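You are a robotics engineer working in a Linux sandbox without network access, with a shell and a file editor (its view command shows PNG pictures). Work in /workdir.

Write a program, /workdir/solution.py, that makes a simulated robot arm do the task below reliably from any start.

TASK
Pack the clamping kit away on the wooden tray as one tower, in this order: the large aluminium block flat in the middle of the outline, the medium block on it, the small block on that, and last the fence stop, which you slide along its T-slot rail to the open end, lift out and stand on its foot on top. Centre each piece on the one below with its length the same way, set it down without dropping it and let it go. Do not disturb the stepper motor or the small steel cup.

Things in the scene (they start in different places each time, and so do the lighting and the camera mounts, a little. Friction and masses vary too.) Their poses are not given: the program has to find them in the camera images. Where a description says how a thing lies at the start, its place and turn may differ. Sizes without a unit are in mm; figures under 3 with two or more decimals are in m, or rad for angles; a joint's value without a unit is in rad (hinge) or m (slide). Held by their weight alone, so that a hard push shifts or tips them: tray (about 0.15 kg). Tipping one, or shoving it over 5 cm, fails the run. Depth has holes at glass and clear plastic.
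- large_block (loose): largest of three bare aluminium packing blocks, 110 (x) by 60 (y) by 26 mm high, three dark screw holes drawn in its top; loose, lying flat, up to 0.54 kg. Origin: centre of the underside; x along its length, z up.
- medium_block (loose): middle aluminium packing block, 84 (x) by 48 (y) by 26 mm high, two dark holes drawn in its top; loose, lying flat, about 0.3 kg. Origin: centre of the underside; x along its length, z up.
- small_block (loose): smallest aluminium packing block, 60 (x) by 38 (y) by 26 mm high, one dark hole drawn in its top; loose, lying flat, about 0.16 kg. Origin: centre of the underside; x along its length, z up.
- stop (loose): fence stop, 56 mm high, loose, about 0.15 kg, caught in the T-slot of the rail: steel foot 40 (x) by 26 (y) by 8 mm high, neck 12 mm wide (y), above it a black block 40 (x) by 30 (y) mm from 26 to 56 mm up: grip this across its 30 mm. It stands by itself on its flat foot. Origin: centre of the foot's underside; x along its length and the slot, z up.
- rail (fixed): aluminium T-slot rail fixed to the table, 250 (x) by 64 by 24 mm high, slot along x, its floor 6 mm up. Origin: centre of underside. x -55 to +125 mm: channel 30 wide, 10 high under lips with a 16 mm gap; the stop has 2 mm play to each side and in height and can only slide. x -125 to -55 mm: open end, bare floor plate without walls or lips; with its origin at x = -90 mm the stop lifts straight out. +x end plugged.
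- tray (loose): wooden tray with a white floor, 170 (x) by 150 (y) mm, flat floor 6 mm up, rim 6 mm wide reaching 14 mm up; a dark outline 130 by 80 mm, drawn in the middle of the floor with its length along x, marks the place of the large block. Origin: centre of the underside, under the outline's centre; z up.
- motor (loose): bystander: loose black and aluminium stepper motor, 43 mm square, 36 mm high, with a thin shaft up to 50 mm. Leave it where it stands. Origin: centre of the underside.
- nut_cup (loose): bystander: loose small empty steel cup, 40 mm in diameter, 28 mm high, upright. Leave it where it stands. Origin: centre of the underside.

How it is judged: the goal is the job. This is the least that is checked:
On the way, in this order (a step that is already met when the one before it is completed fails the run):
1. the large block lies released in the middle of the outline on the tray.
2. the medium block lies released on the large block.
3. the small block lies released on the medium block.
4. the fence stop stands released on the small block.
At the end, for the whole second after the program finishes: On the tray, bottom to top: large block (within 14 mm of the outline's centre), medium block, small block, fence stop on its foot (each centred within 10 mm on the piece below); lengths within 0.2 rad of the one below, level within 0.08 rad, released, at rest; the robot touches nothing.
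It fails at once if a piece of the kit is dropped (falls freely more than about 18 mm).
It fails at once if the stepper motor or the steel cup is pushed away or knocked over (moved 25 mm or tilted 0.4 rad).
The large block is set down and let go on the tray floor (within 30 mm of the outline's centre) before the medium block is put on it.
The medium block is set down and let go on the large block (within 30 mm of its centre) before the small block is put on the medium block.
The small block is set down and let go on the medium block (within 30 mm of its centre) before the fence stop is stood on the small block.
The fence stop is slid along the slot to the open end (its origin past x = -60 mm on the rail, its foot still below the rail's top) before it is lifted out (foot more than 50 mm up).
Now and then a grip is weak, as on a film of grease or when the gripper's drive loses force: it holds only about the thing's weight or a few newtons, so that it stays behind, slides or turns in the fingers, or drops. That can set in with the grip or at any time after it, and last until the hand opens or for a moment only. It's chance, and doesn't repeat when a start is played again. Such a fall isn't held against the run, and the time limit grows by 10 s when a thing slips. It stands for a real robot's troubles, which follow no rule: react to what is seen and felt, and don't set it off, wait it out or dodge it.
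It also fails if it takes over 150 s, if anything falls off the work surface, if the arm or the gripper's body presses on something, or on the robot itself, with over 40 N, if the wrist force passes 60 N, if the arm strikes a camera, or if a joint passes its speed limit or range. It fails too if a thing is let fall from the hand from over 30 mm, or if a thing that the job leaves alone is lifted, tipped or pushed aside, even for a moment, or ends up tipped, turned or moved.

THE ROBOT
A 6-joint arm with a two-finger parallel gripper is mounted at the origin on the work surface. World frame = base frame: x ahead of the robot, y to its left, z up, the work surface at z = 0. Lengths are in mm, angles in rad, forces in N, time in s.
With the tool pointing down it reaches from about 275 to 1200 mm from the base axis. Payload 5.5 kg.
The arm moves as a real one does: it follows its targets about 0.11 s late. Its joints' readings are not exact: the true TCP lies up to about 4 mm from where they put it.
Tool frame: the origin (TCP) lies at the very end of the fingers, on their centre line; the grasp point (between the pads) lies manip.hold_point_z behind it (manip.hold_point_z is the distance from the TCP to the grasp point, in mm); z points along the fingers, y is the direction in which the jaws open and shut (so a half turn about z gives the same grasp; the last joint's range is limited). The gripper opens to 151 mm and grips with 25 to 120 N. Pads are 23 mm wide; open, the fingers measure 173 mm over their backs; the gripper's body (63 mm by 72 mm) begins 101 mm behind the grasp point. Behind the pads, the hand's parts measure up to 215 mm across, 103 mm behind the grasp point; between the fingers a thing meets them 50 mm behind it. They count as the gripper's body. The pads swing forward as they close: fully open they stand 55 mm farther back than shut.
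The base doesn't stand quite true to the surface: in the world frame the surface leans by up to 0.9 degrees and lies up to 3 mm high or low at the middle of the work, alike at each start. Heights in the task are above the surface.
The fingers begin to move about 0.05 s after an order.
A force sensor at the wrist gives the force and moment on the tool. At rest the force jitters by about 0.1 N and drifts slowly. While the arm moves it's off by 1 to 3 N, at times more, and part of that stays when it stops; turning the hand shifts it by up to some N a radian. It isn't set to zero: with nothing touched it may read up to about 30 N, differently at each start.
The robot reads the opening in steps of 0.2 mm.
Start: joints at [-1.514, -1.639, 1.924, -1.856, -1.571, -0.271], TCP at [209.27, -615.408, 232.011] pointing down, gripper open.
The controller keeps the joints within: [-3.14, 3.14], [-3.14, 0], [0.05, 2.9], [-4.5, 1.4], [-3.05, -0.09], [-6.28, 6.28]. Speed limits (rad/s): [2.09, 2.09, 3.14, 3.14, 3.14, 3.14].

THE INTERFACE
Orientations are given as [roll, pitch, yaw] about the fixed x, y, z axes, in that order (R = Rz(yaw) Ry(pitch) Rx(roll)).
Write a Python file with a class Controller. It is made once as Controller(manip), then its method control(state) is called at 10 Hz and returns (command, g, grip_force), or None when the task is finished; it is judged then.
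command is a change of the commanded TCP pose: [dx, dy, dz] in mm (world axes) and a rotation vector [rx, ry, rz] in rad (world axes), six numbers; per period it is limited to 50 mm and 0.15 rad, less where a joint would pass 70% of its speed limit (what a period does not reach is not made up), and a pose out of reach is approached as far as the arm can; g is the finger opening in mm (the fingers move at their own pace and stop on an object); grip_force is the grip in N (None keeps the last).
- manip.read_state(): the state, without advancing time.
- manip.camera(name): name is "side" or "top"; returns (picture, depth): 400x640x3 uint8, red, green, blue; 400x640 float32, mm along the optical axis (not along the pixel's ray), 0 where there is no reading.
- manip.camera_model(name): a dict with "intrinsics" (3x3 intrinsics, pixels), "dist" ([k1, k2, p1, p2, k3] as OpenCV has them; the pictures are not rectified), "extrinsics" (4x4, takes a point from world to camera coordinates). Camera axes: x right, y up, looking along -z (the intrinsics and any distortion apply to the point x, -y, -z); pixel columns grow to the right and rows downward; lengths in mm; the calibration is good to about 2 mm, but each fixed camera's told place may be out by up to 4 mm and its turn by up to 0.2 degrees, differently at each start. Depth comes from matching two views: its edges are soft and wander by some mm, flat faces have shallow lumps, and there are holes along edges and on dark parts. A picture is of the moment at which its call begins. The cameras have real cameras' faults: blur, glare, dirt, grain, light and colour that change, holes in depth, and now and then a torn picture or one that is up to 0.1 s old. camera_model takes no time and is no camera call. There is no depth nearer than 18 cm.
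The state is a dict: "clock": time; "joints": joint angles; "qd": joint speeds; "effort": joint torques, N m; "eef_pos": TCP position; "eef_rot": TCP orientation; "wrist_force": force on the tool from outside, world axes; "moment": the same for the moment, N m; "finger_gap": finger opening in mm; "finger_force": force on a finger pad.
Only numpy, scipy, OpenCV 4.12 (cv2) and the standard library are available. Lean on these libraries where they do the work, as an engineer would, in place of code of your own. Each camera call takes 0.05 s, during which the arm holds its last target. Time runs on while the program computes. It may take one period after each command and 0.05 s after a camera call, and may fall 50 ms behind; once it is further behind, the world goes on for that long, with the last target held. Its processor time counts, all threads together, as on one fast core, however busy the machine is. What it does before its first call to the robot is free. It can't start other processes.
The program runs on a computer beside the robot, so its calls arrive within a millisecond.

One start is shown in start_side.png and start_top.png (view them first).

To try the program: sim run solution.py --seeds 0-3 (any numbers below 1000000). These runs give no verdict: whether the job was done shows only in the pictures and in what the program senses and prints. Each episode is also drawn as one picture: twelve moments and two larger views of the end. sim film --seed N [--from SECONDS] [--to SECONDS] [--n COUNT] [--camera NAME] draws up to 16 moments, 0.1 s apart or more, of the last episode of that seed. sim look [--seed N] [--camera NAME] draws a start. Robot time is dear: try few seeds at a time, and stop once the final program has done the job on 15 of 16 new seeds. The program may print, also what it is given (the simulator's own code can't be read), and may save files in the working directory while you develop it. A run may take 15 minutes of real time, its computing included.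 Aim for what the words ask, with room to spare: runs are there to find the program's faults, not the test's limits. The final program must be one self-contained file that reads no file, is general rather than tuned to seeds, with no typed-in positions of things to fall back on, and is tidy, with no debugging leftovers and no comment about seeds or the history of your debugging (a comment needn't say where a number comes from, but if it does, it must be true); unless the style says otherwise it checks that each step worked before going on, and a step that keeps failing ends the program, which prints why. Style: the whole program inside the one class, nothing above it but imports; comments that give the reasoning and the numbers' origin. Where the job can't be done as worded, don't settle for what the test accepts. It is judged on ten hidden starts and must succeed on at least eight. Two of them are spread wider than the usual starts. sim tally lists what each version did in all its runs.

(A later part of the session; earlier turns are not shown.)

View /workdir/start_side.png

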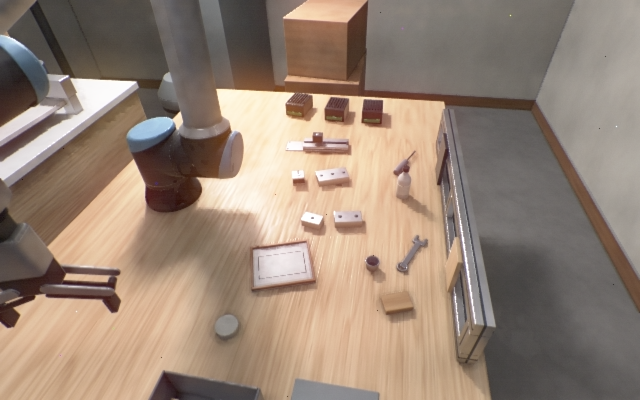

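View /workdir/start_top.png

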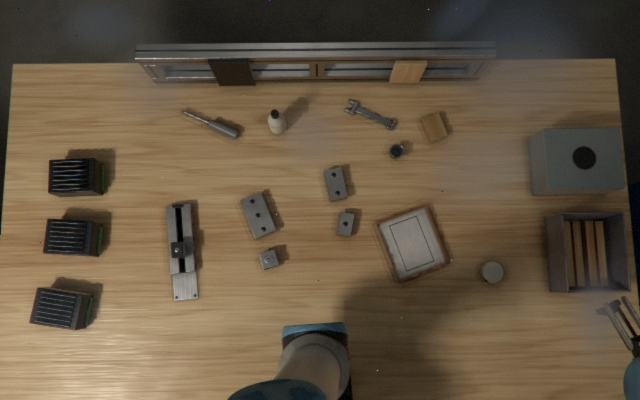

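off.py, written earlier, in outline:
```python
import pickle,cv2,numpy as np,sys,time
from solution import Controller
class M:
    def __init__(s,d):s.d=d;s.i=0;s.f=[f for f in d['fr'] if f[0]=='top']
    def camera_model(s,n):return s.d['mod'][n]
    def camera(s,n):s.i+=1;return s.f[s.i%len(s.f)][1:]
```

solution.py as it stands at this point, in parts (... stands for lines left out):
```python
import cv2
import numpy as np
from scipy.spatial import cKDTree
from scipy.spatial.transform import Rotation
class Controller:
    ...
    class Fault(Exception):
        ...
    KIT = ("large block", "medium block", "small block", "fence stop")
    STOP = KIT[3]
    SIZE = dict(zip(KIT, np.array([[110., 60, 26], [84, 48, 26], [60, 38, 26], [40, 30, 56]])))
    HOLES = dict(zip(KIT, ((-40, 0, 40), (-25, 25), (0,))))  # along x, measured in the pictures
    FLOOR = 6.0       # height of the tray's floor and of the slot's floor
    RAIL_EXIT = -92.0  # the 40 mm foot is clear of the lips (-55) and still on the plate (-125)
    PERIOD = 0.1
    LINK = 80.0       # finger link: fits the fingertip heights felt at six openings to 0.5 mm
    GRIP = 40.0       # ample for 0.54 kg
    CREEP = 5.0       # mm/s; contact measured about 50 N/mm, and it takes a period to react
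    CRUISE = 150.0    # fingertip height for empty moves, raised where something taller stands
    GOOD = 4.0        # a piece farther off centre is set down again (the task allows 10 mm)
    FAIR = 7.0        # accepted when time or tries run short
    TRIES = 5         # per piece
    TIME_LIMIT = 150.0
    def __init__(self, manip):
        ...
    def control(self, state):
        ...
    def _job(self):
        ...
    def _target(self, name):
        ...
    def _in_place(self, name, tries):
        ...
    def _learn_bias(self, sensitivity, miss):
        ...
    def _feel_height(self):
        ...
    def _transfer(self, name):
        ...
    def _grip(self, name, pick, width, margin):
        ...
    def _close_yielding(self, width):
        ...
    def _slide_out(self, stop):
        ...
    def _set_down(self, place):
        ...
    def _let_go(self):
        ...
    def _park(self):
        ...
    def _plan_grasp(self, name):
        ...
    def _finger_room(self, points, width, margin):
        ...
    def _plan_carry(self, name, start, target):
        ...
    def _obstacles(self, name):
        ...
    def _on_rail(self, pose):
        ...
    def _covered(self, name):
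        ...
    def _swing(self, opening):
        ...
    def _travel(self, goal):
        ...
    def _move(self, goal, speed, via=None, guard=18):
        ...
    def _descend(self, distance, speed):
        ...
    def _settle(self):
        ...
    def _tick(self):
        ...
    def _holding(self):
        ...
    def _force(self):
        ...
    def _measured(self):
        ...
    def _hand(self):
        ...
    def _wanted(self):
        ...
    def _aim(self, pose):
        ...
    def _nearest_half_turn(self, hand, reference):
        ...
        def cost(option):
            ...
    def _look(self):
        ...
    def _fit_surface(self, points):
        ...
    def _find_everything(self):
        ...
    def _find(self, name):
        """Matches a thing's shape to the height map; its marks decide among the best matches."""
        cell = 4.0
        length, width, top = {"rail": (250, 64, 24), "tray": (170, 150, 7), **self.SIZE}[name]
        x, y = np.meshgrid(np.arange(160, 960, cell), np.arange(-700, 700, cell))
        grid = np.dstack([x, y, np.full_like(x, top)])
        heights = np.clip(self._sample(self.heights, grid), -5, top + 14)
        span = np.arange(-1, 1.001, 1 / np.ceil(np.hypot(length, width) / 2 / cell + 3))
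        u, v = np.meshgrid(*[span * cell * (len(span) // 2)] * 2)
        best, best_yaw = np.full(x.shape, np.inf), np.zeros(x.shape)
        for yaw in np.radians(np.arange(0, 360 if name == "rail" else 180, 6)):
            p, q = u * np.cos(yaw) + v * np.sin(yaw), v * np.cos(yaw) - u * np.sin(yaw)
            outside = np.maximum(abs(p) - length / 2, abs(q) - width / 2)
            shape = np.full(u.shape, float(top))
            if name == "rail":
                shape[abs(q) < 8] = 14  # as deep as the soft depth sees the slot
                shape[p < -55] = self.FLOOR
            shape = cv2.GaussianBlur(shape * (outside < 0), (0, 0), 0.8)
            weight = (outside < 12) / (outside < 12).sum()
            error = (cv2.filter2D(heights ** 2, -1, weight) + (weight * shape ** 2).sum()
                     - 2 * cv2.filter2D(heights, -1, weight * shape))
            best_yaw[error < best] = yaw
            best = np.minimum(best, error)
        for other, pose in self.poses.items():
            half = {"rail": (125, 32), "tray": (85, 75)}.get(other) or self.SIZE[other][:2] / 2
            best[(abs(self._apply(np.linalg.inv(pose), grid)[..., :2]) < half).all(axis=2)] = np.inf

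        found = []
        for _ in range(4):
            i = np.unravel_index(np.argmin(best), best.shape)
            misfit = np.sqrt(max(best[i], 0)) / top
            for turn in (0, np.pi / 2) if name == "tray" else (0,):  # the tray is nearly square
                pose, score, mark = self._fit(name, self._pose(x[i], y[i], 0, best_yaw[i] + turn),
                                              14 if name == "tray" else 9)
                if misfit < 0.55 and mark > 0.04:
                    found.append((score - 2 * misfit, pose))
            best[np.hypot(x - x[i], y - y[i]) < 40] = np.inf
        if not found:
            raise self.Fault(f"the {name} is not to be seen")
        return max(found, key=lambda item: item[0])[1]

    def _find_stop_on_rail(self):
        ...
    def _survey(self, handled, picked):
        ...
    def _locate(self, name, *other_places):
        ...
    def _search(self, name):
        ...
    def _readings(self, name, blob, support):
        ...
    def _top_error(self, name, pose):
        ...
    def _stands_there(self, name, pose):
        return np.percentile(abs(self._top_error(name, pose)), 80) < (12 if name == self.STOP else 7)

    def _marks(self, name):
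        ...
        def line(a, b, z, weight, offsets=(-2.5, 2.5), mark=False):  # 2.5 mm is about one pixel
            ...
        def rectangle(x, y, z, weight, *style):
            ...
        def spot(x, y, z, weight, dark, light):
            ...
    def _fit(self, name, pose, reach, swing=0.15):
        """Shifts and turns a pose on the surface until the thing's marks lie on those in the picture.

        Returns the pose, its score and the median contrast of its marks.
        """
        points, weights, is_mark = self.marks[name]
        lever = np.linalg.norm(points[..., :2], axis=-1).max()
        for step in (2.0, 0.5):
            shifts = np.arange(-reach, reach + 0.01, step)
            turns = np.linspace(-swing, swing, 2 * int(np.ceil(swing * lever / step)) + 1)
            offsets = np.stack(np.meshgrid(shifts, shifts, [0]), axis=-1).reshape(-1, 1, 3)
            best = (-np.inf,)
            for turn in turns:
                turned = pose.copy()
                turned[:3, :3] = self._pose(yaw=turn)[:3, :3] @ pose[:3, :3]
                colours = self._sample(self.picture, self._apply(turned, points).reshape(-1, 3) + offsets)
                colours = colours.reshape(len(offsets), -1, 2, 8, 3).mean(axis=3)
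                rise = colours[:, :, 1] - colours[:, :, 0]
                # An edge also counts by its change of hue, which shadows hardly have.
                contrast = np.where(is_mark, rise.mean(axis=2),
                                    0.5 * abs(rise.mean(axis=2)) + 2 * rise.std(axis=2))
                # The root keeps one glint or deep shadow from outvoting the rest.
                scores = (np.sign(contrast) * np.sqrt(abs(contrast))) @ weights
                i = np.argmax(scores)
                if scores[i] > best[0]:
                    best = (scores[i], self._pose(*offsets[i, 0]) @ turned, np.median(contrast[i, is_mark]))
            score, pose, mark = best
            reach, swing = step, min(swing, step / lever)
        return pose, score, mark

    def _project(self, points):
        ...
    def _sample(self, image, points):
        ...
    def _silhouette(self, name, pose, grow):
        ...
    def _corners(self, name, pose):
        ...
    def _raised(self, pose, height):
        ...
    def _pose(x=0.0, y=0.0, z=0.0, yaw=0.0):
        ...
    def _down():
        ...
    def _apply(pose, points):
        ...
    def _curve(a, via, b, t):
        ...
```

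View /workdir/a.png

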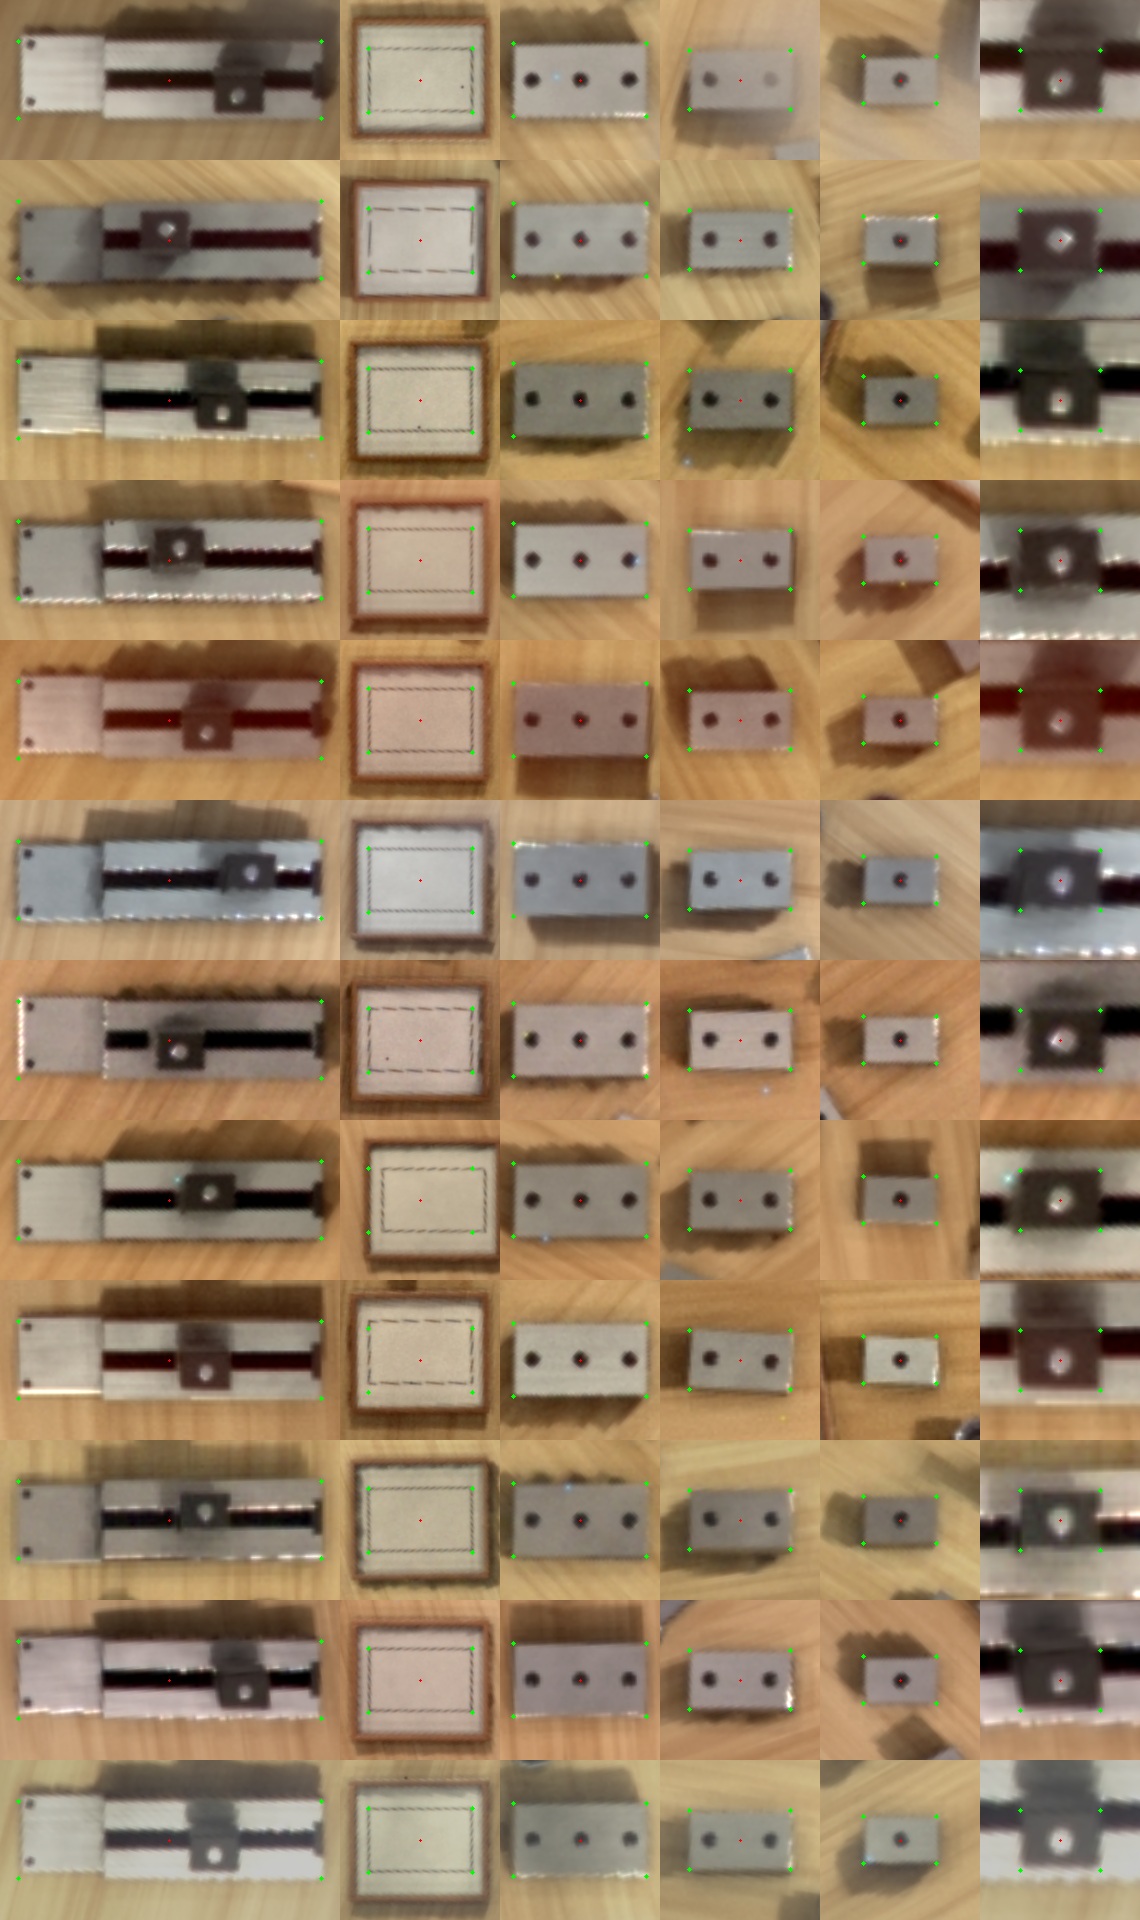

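```bash
cd /workdir; cat > t.py <<'E'
from off import *
import cProfile,pstats
ims=[]
for s in (0,1,7,8):
    d=pickle.load(open(f'data/s{s}.pkl','rb'));c=Controller(M(d))
    if s==0:
        cProfile.run('list(c._find_everything())','p');pstats.Stats('p').sort_stats('tottime').print_stats(8)
    else: list(c._find_everything())
    u,v=np.meshgrid(np.arange(-150,150.),np.arange(-150,150.))
    H=c._sample(c.heights,c._apply(c.poses['tray'],np.dstack([u,v,0*u+6])))
    C=cv2.applyColorMap(np.clip((H+5)*12,0,255).astype('u1'),cv2.COLORMAP_TURBO);cv2.rectangle(C,(65,75),(235,225),(255,255,255));ims.append(C)
cv2.imwrite('a.png',np.hstack(ims))
E
OMP_NUM_THREADS=1 OPENBLAS_NUM_THREADS=1 python3 t.py
```

View /workdir/a.png

```text
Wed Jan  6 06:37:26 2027    p

         64490 function calls in 9.057 seconds

   Ordered by: internal time
   List reduced from 188 to 8 due to restriction <8>

   ncalls  tottime  percall  cumtime  percall filename:lineno(function)
      360    5.713    0.016    5.713    0.016 {filter2D}
     3824    0.716    0.000    0.716    0.000 {method 'reduce' of 'numpy.ufunc' objects}
      630    0.640    0.001    1.082    0.002 /workdir/solution.py:732(_project)
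     1267    0.551    0.000    0.551    0.000 /workdir/solution.py:764(_apply)
       25    0.461    0.018    2.688    0.108 /workdir/solution.py:702(_fit)
      628    0.274    0.000    0.274    0.000 {remap}
        5    0.222    0.044    8.727    1.745 /workdir/solution.py:543(_find)
        3    0.071    0.024    0.071    0.024 {method 'sort' of 'numpy.ndarray' objects}
```

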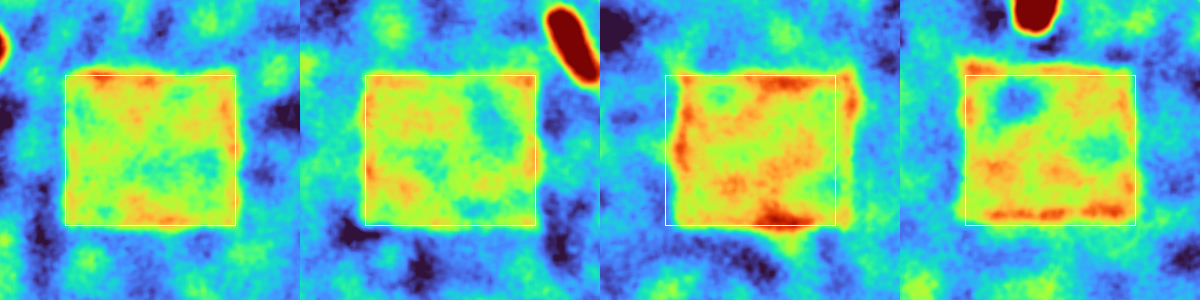

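```bash
cd /workdir; python3 - <<'E'
s=open('solution.py').read()
a=s.index('        cell = 4.0\n');b=s.index('        for other, pose in self.poses.items():')
s=s[:a]+'''        cell = 5.0
        # In the soft depth the tray's rim spreads by 5 mm and blends with its floor.
        length, width, top = {"rail": (250, 64, 24), "tray": (180, 160, 8), **self.SIZE}[name]
        radius = int(np.hypot(length, width) / 2 / cell) + 3
        border = radius * cell
        x, y = np.meshgrid(np.arange(200 - border, 950 + border, cell),
                           np.arange(-650 - border, 650 + border, cell))
        grid = np.dstack([x, y, np.full_like(x, top)])
        heights = np.clip(self._sample(self.heights, grid), -5, top + 14)
        grid = grid[radius:-radius, radius:-radius]
        x, y = grid[..., 0], grid[..., 1]
        u, v = np.meshgrid(*[np.arange(-radius, radius + 1) * cell] * 2)
        best, best_yaw = np.full(x.shape, np.inf), np.zeros(x.shape)
        for yaw in np.radians(np.arange(0, 360 if name == "rail" else 180, 7.5)):
            p, q = u * np.cos(yaw) + v * np.sin(yaw), v * np.cos(yaw) - u * np.sin(yaw)
            outside = np.maximum(abs(p) - length / 2, abs(q) - width / 2)
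            shape = np.full(u.shape, float(top))
            if name == "rail":
                shape[abs(q) < 8] = 14  # as deep as the soft depth sees the slot
                shape[p < -55] = self.FLOOR
            shape = (shape * np.clip(0.5 - outside / 10, 0, 1)).astype(np.float32)
            mask = (outside < 12).astype(np.float32)
            error = cv2.matchTemplate(heights, shape, cv2.TM_SQDIFF, mask=mask) / mask.sum()
            best_yaw[error < best] = yaw
            best = np.minimum(best, error)
'''+s[b:]
a=s.index('            for turn in (0, np.pi / 2) if');b=s.index('            best[np.hypot(x - x[i]')
s=s[:a]+'''            if misfit > 0.55:
                break
            for turn in (0, np.pi / 2) if name == "tray" else (0,):  # the tray is nearly square
                guess = self._pose(x[i], y[i], 0, best_yaw[i] + turn)
                pose, score, mark = self._fit(name, guess, 12, 0.25 if name in self.KIT else 0.13)
                if mark > 0.04:
                    found.append((score - 2 * misfit, pose))
'''+s[b:]
s=s.replace("best[np.hypot(x - x[i], y - y[i]) < 40] = np.inf","best[np.hypot(x - x[i], y - y[i]) < length / 2] = np.inf")
s=s.replace("return np.percentile(abs(self._top_error(name, pose)), 80) < (12 if name == self.STOP else 7)","""# Half a block's height: depth has dents of up to 10 mm, and it rounds off small tops.
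        return np.percentile(abs(self._top_error(name, pose)), 70) < 13""")
open('solution.py','w').write(s)
E
export OMP_NUM_THREADS=1 OPENBLAS_NUM_THREADS=1;python3 t.py;  python3 off.py; wc solution.py
```

View /workdir/a.png

```text
  778  4863 39814 solution.py
Traceback (most recent call last):
  File "/workdir/t.py", line 7, in <module>
    cProfile.run('list(c._find_everything())','p');pstats.Stats('p').sort_stats('tottime').print_stats(8)
    ~~~~~~~~~~~~^^^^^^^^^^^^^^^^^^^^^^^^^^^^^^^^^^
  File "<string>", line 1, in <module>
  File "/workdir/solution.py", line 528, in _find_everything
    self.poses[name] = self._find(name)
                       ~~~~~~~~~~^^^^^^
  File "/workdir/solution.py", line 567, in _find
    error = cv2.matchTemplate(heights, shape, cv2.TM_SQDIFF, mask=mask) / mask.sum()
            ~~~~~~~~~~~~~~~~~^^^^^^^^^^^^^^^^^^^^^^^^^^^^^^^^^^^^^^^^^^
cv2.error: OpenCV(4.12.0) /io/opencv/modules/imgproc/src/templmatch.cpp:1168: error: (-215:Assertion failed) (depth == CV_8U || depth == CV_32F) && type == _templ.type() && _img.dims() <= 2 in function 'matchTemplate'

Traceback (most recent call last):
  File "/workdir/off.py", line 24, in <module>
    for _ in c._find_everything():pass
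             ~~~~~~~~~~~~~~~~~~^^
  File "/workdir/solution.py", line 528, in _find_everything
    self.poses[name] = self._find(name)
                       ~~~~~~~~~~^^^^^^
  File "/workdir/solution.py", line 567, in _find
    error = cv2.matchTemplate(heights, shape, cv2.TM_SQDIFF, mask=mask) / mask.sum()
            ~~~~~~~~~~~~~~~~~^^^^^^^^^^^^^^^^^^^^^^^^^^^^^^^^^^^^^^^^^^
cv2.error: OpenCV(4.12.0) /io/opencv/modules/imgproc/src/templmatch.cpp:1168: error: (-215:Assertion failed) (depth == CV_8U || depth == CV_32F) && type == _templ.type() && _img.dims() <= 2 in function 'matchTemplate'
```

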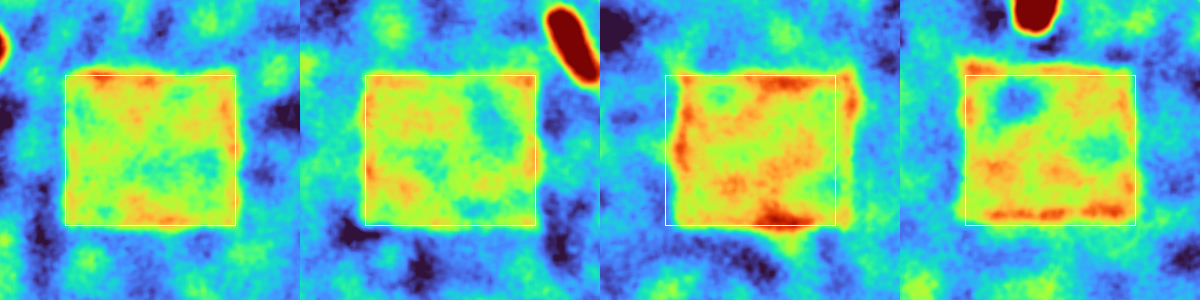

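```bash
cd /workdir; python3 - <<'E'
s=open('solution.py').read()
s=s.replace("-5, top + 14)","-5, top + 14).astype(np.float32)")
s=s.replace('''            best = (-np.inf,)
''','''            # Over so small a patch a shift moves all points by the same pixels.
            centre = self._apply(pose, points[0, 0, 0] * [0, 0, 1])
            pixel_offsets = self._project(centre + offsets) - self._project(centre)
            best = (-np.inf,)
''')
s=s.replace('''                colours = self._sample(self.picture, self._apply(turned, points).reshape(-1, 3) + offsets)
                colours = colours.reshape(len(offsets), -1, 2, 8, 3).mean(axis=3)
                rise = colours[:, :, 1] - colours[:, :, 0]
''','''                pixels = self._project(self._apply(turned, points)).reshape(-1, 2) + pixel_offsets
                colours = cv2.remap(self.picture, pixels, None, cv2.INTER_LINEAR)
                colours = np.einsum("ngspc->ngsc", colours.reshape(len(offsets), -1, 2, 8, 3)) / 8
                rise = colours[:, :, 1] - colours[:, :, 0]
''')
open('solution.py','w').write(s)
E
export OMP_NUM_THREADS=1 OPENBLAS_NUM_THREADS=1;python3 t.py;  python3 off.py
```

View /workdir/a.png

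```text
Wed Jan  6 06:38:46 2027    p

         51204 function calls in 4.335 seconds

   Ordered by: internal time
   List reduced from 191 to 8 due to restriction <8>

   ncalls  tottime  percall  cumtime  percall filename:lineno(function)
      144    3.018    0.021    3.018    0.021 {matchTemplate}
       19    0.341    0.018    0.877    0.046 /workdir/solution.py:709(_fit)
      532    0.209    0.000    0.209    0.000 {remap}
     2478    0.120    0.000    0.120    0.000 {method 'reduce' of 'numpy.ufunc' objects}
     1189    0.119    0.000    0.119    0.000 /workdir/solution.py:775(_apply)
        5    0.088    0.018    4.055    0.811 /workdir/solution.py:543(_find)
      450    0.079    0.000    0.079    0.000 {built-in method numpy._core._multiarray_umath.c_einsum}
        3    0.073    0.024    0.073    0.024 {method 'sort' of 'numpy.ndarray' objects}


0 t 3.75 rail 0.76 0.93 tray 0.51 0.19 large 0.80 0.92 h3 w60 m13 r46 | mediu 0.46 0.28 h2 w48 m13 r17 | small 0.62 0.55 h3 w38 m13 r49 | fence 0.70 0.68 h3 w30 m13 r50 | [55.2 -0.5]
1 t 4.33 rail 0.72 0.99 tray 0.47 0.14 large 0.72 0.67 h5 w60 m13 r10 | mediu 0.70 0.70 h2 w48 m13 r27 | small 0.69 0.63 h4 w38 m13 r31 | fence 0.73 0.79 h6 w30 m13 r50 | [-2.7 -0.2]
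2 t 4.11 rail 0.83 1.25 tray 0.58 0.19 large 0.78 0.91 h3 w60 m13 r31 | mediu 0.77 0.92 h4 w48 m13 r19 | small 0.81 0.92 h3 w38 m13 r40 | fence 0.78 0.94 h5 w30 m13 r50 | [37.5 -0.5]
3 t 4.35 rail 0.77 0.99 tray 0.48 0.17 large 0.80 0.87 h4 w60 m13 r50 | mediu 0.75 0.77 h4 w48 m13 r50 | small 0.72 0.70 h2 w38 m13 r33 | fence 0.74 0.84 h5 w30 m13 r50 | [ 2.4 -0.4]
4 t 4.05 rail 0.76 1.03 tray 0.53 0.20 large 0.72 0.74 h3 w60 m13 r40 | mediu 0.77 0.78 h4 w48 m13 r50 | small 0.75 0.79 h4 w38 m13 r16 | fence 0.75 0.65 h4 w30 m13 r50 | [29.  -0.6]
5 t 4.53 rail 0.72 0.98 tray 0.45 0.15 large 0.69 0.69 h3 w60 m13 r50 | mediu 0.73 0.72 h3 w48 m13 r19 | small 0.68 0.66 h4 w38 m13 r50 | fence 0.68 0.72 h4 w30 m13 r50 | [59.7 -0.7]
6 t 4.41 rail 0.82 1.21 tray 0.52 0.18 large 0.80 0.89 h3 w60 m13 r18 | mediu 0.86 0.94 h3 w48 m13 r31 | small 0.82 0.94 h3 w38 m13 r42 | fence 0.79 1.05 h3 w30 m13 r50 | [2.2 0.1]
7 t 4.07 rail 0.85 1.34 tray 0.52 0.19 large 0.79 0.91 h3 w60 m13 r50 | mediu 0.75 0.82 h4 w48 m13 r19 | small 0.77 0.86 h3 w38 m13 r39 | fence 0.78 0.91 h6 w30 m13 r50 | [25.4  0.3]
8 t 4.14 rail 0.82 1.08 tray 0.56 0.22 large 0.85 0.98 h3 w60 m13 r50 | mediu 0.80 0.86 h3 w48 m13 r50 | small 0.87 1.02 h2 w38 m13 r40 | fence 0.77 0.81 h2 w30 m13 r50 | [25.5  0.6]
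9 t 3.98 rail 0.71 0.86 tray 0.50 0.20 large 0.73 0.77 h3 w60 m13 r50 | mediu 0.67 0.71 h5 w48 m13 r37 | small 0.65 0.65 h3 w38 m13 r23 | fence 0.70 0.74 h7 w30 m13 r50 | [23. -1.]
10 t 4.51 rail 0.83 1.22 tray 0.47 0.18 large 0.75 0.78 h3 w60 m13 r14 | mediu 0.76 0.81 h4 w48 m13 r50 | small 0.76 0.88 h6 w38 m13 r19 | fence 0.72 0.79 h4 w30 m13 r50 | [55.5 -0.5]
11 t 4.79 rail 0.63 0.71 tray 0.46 0.18 large 0.59 0.49 h5 w60 m13 r20 | mediu 0.59 0.53 h3 w48 m13 r50 | small 0.61 0.53 h5 w38 m13 r34 | fence 0.57 0.64 h10 w30 m13 r50 | [35.9  0.2]
```

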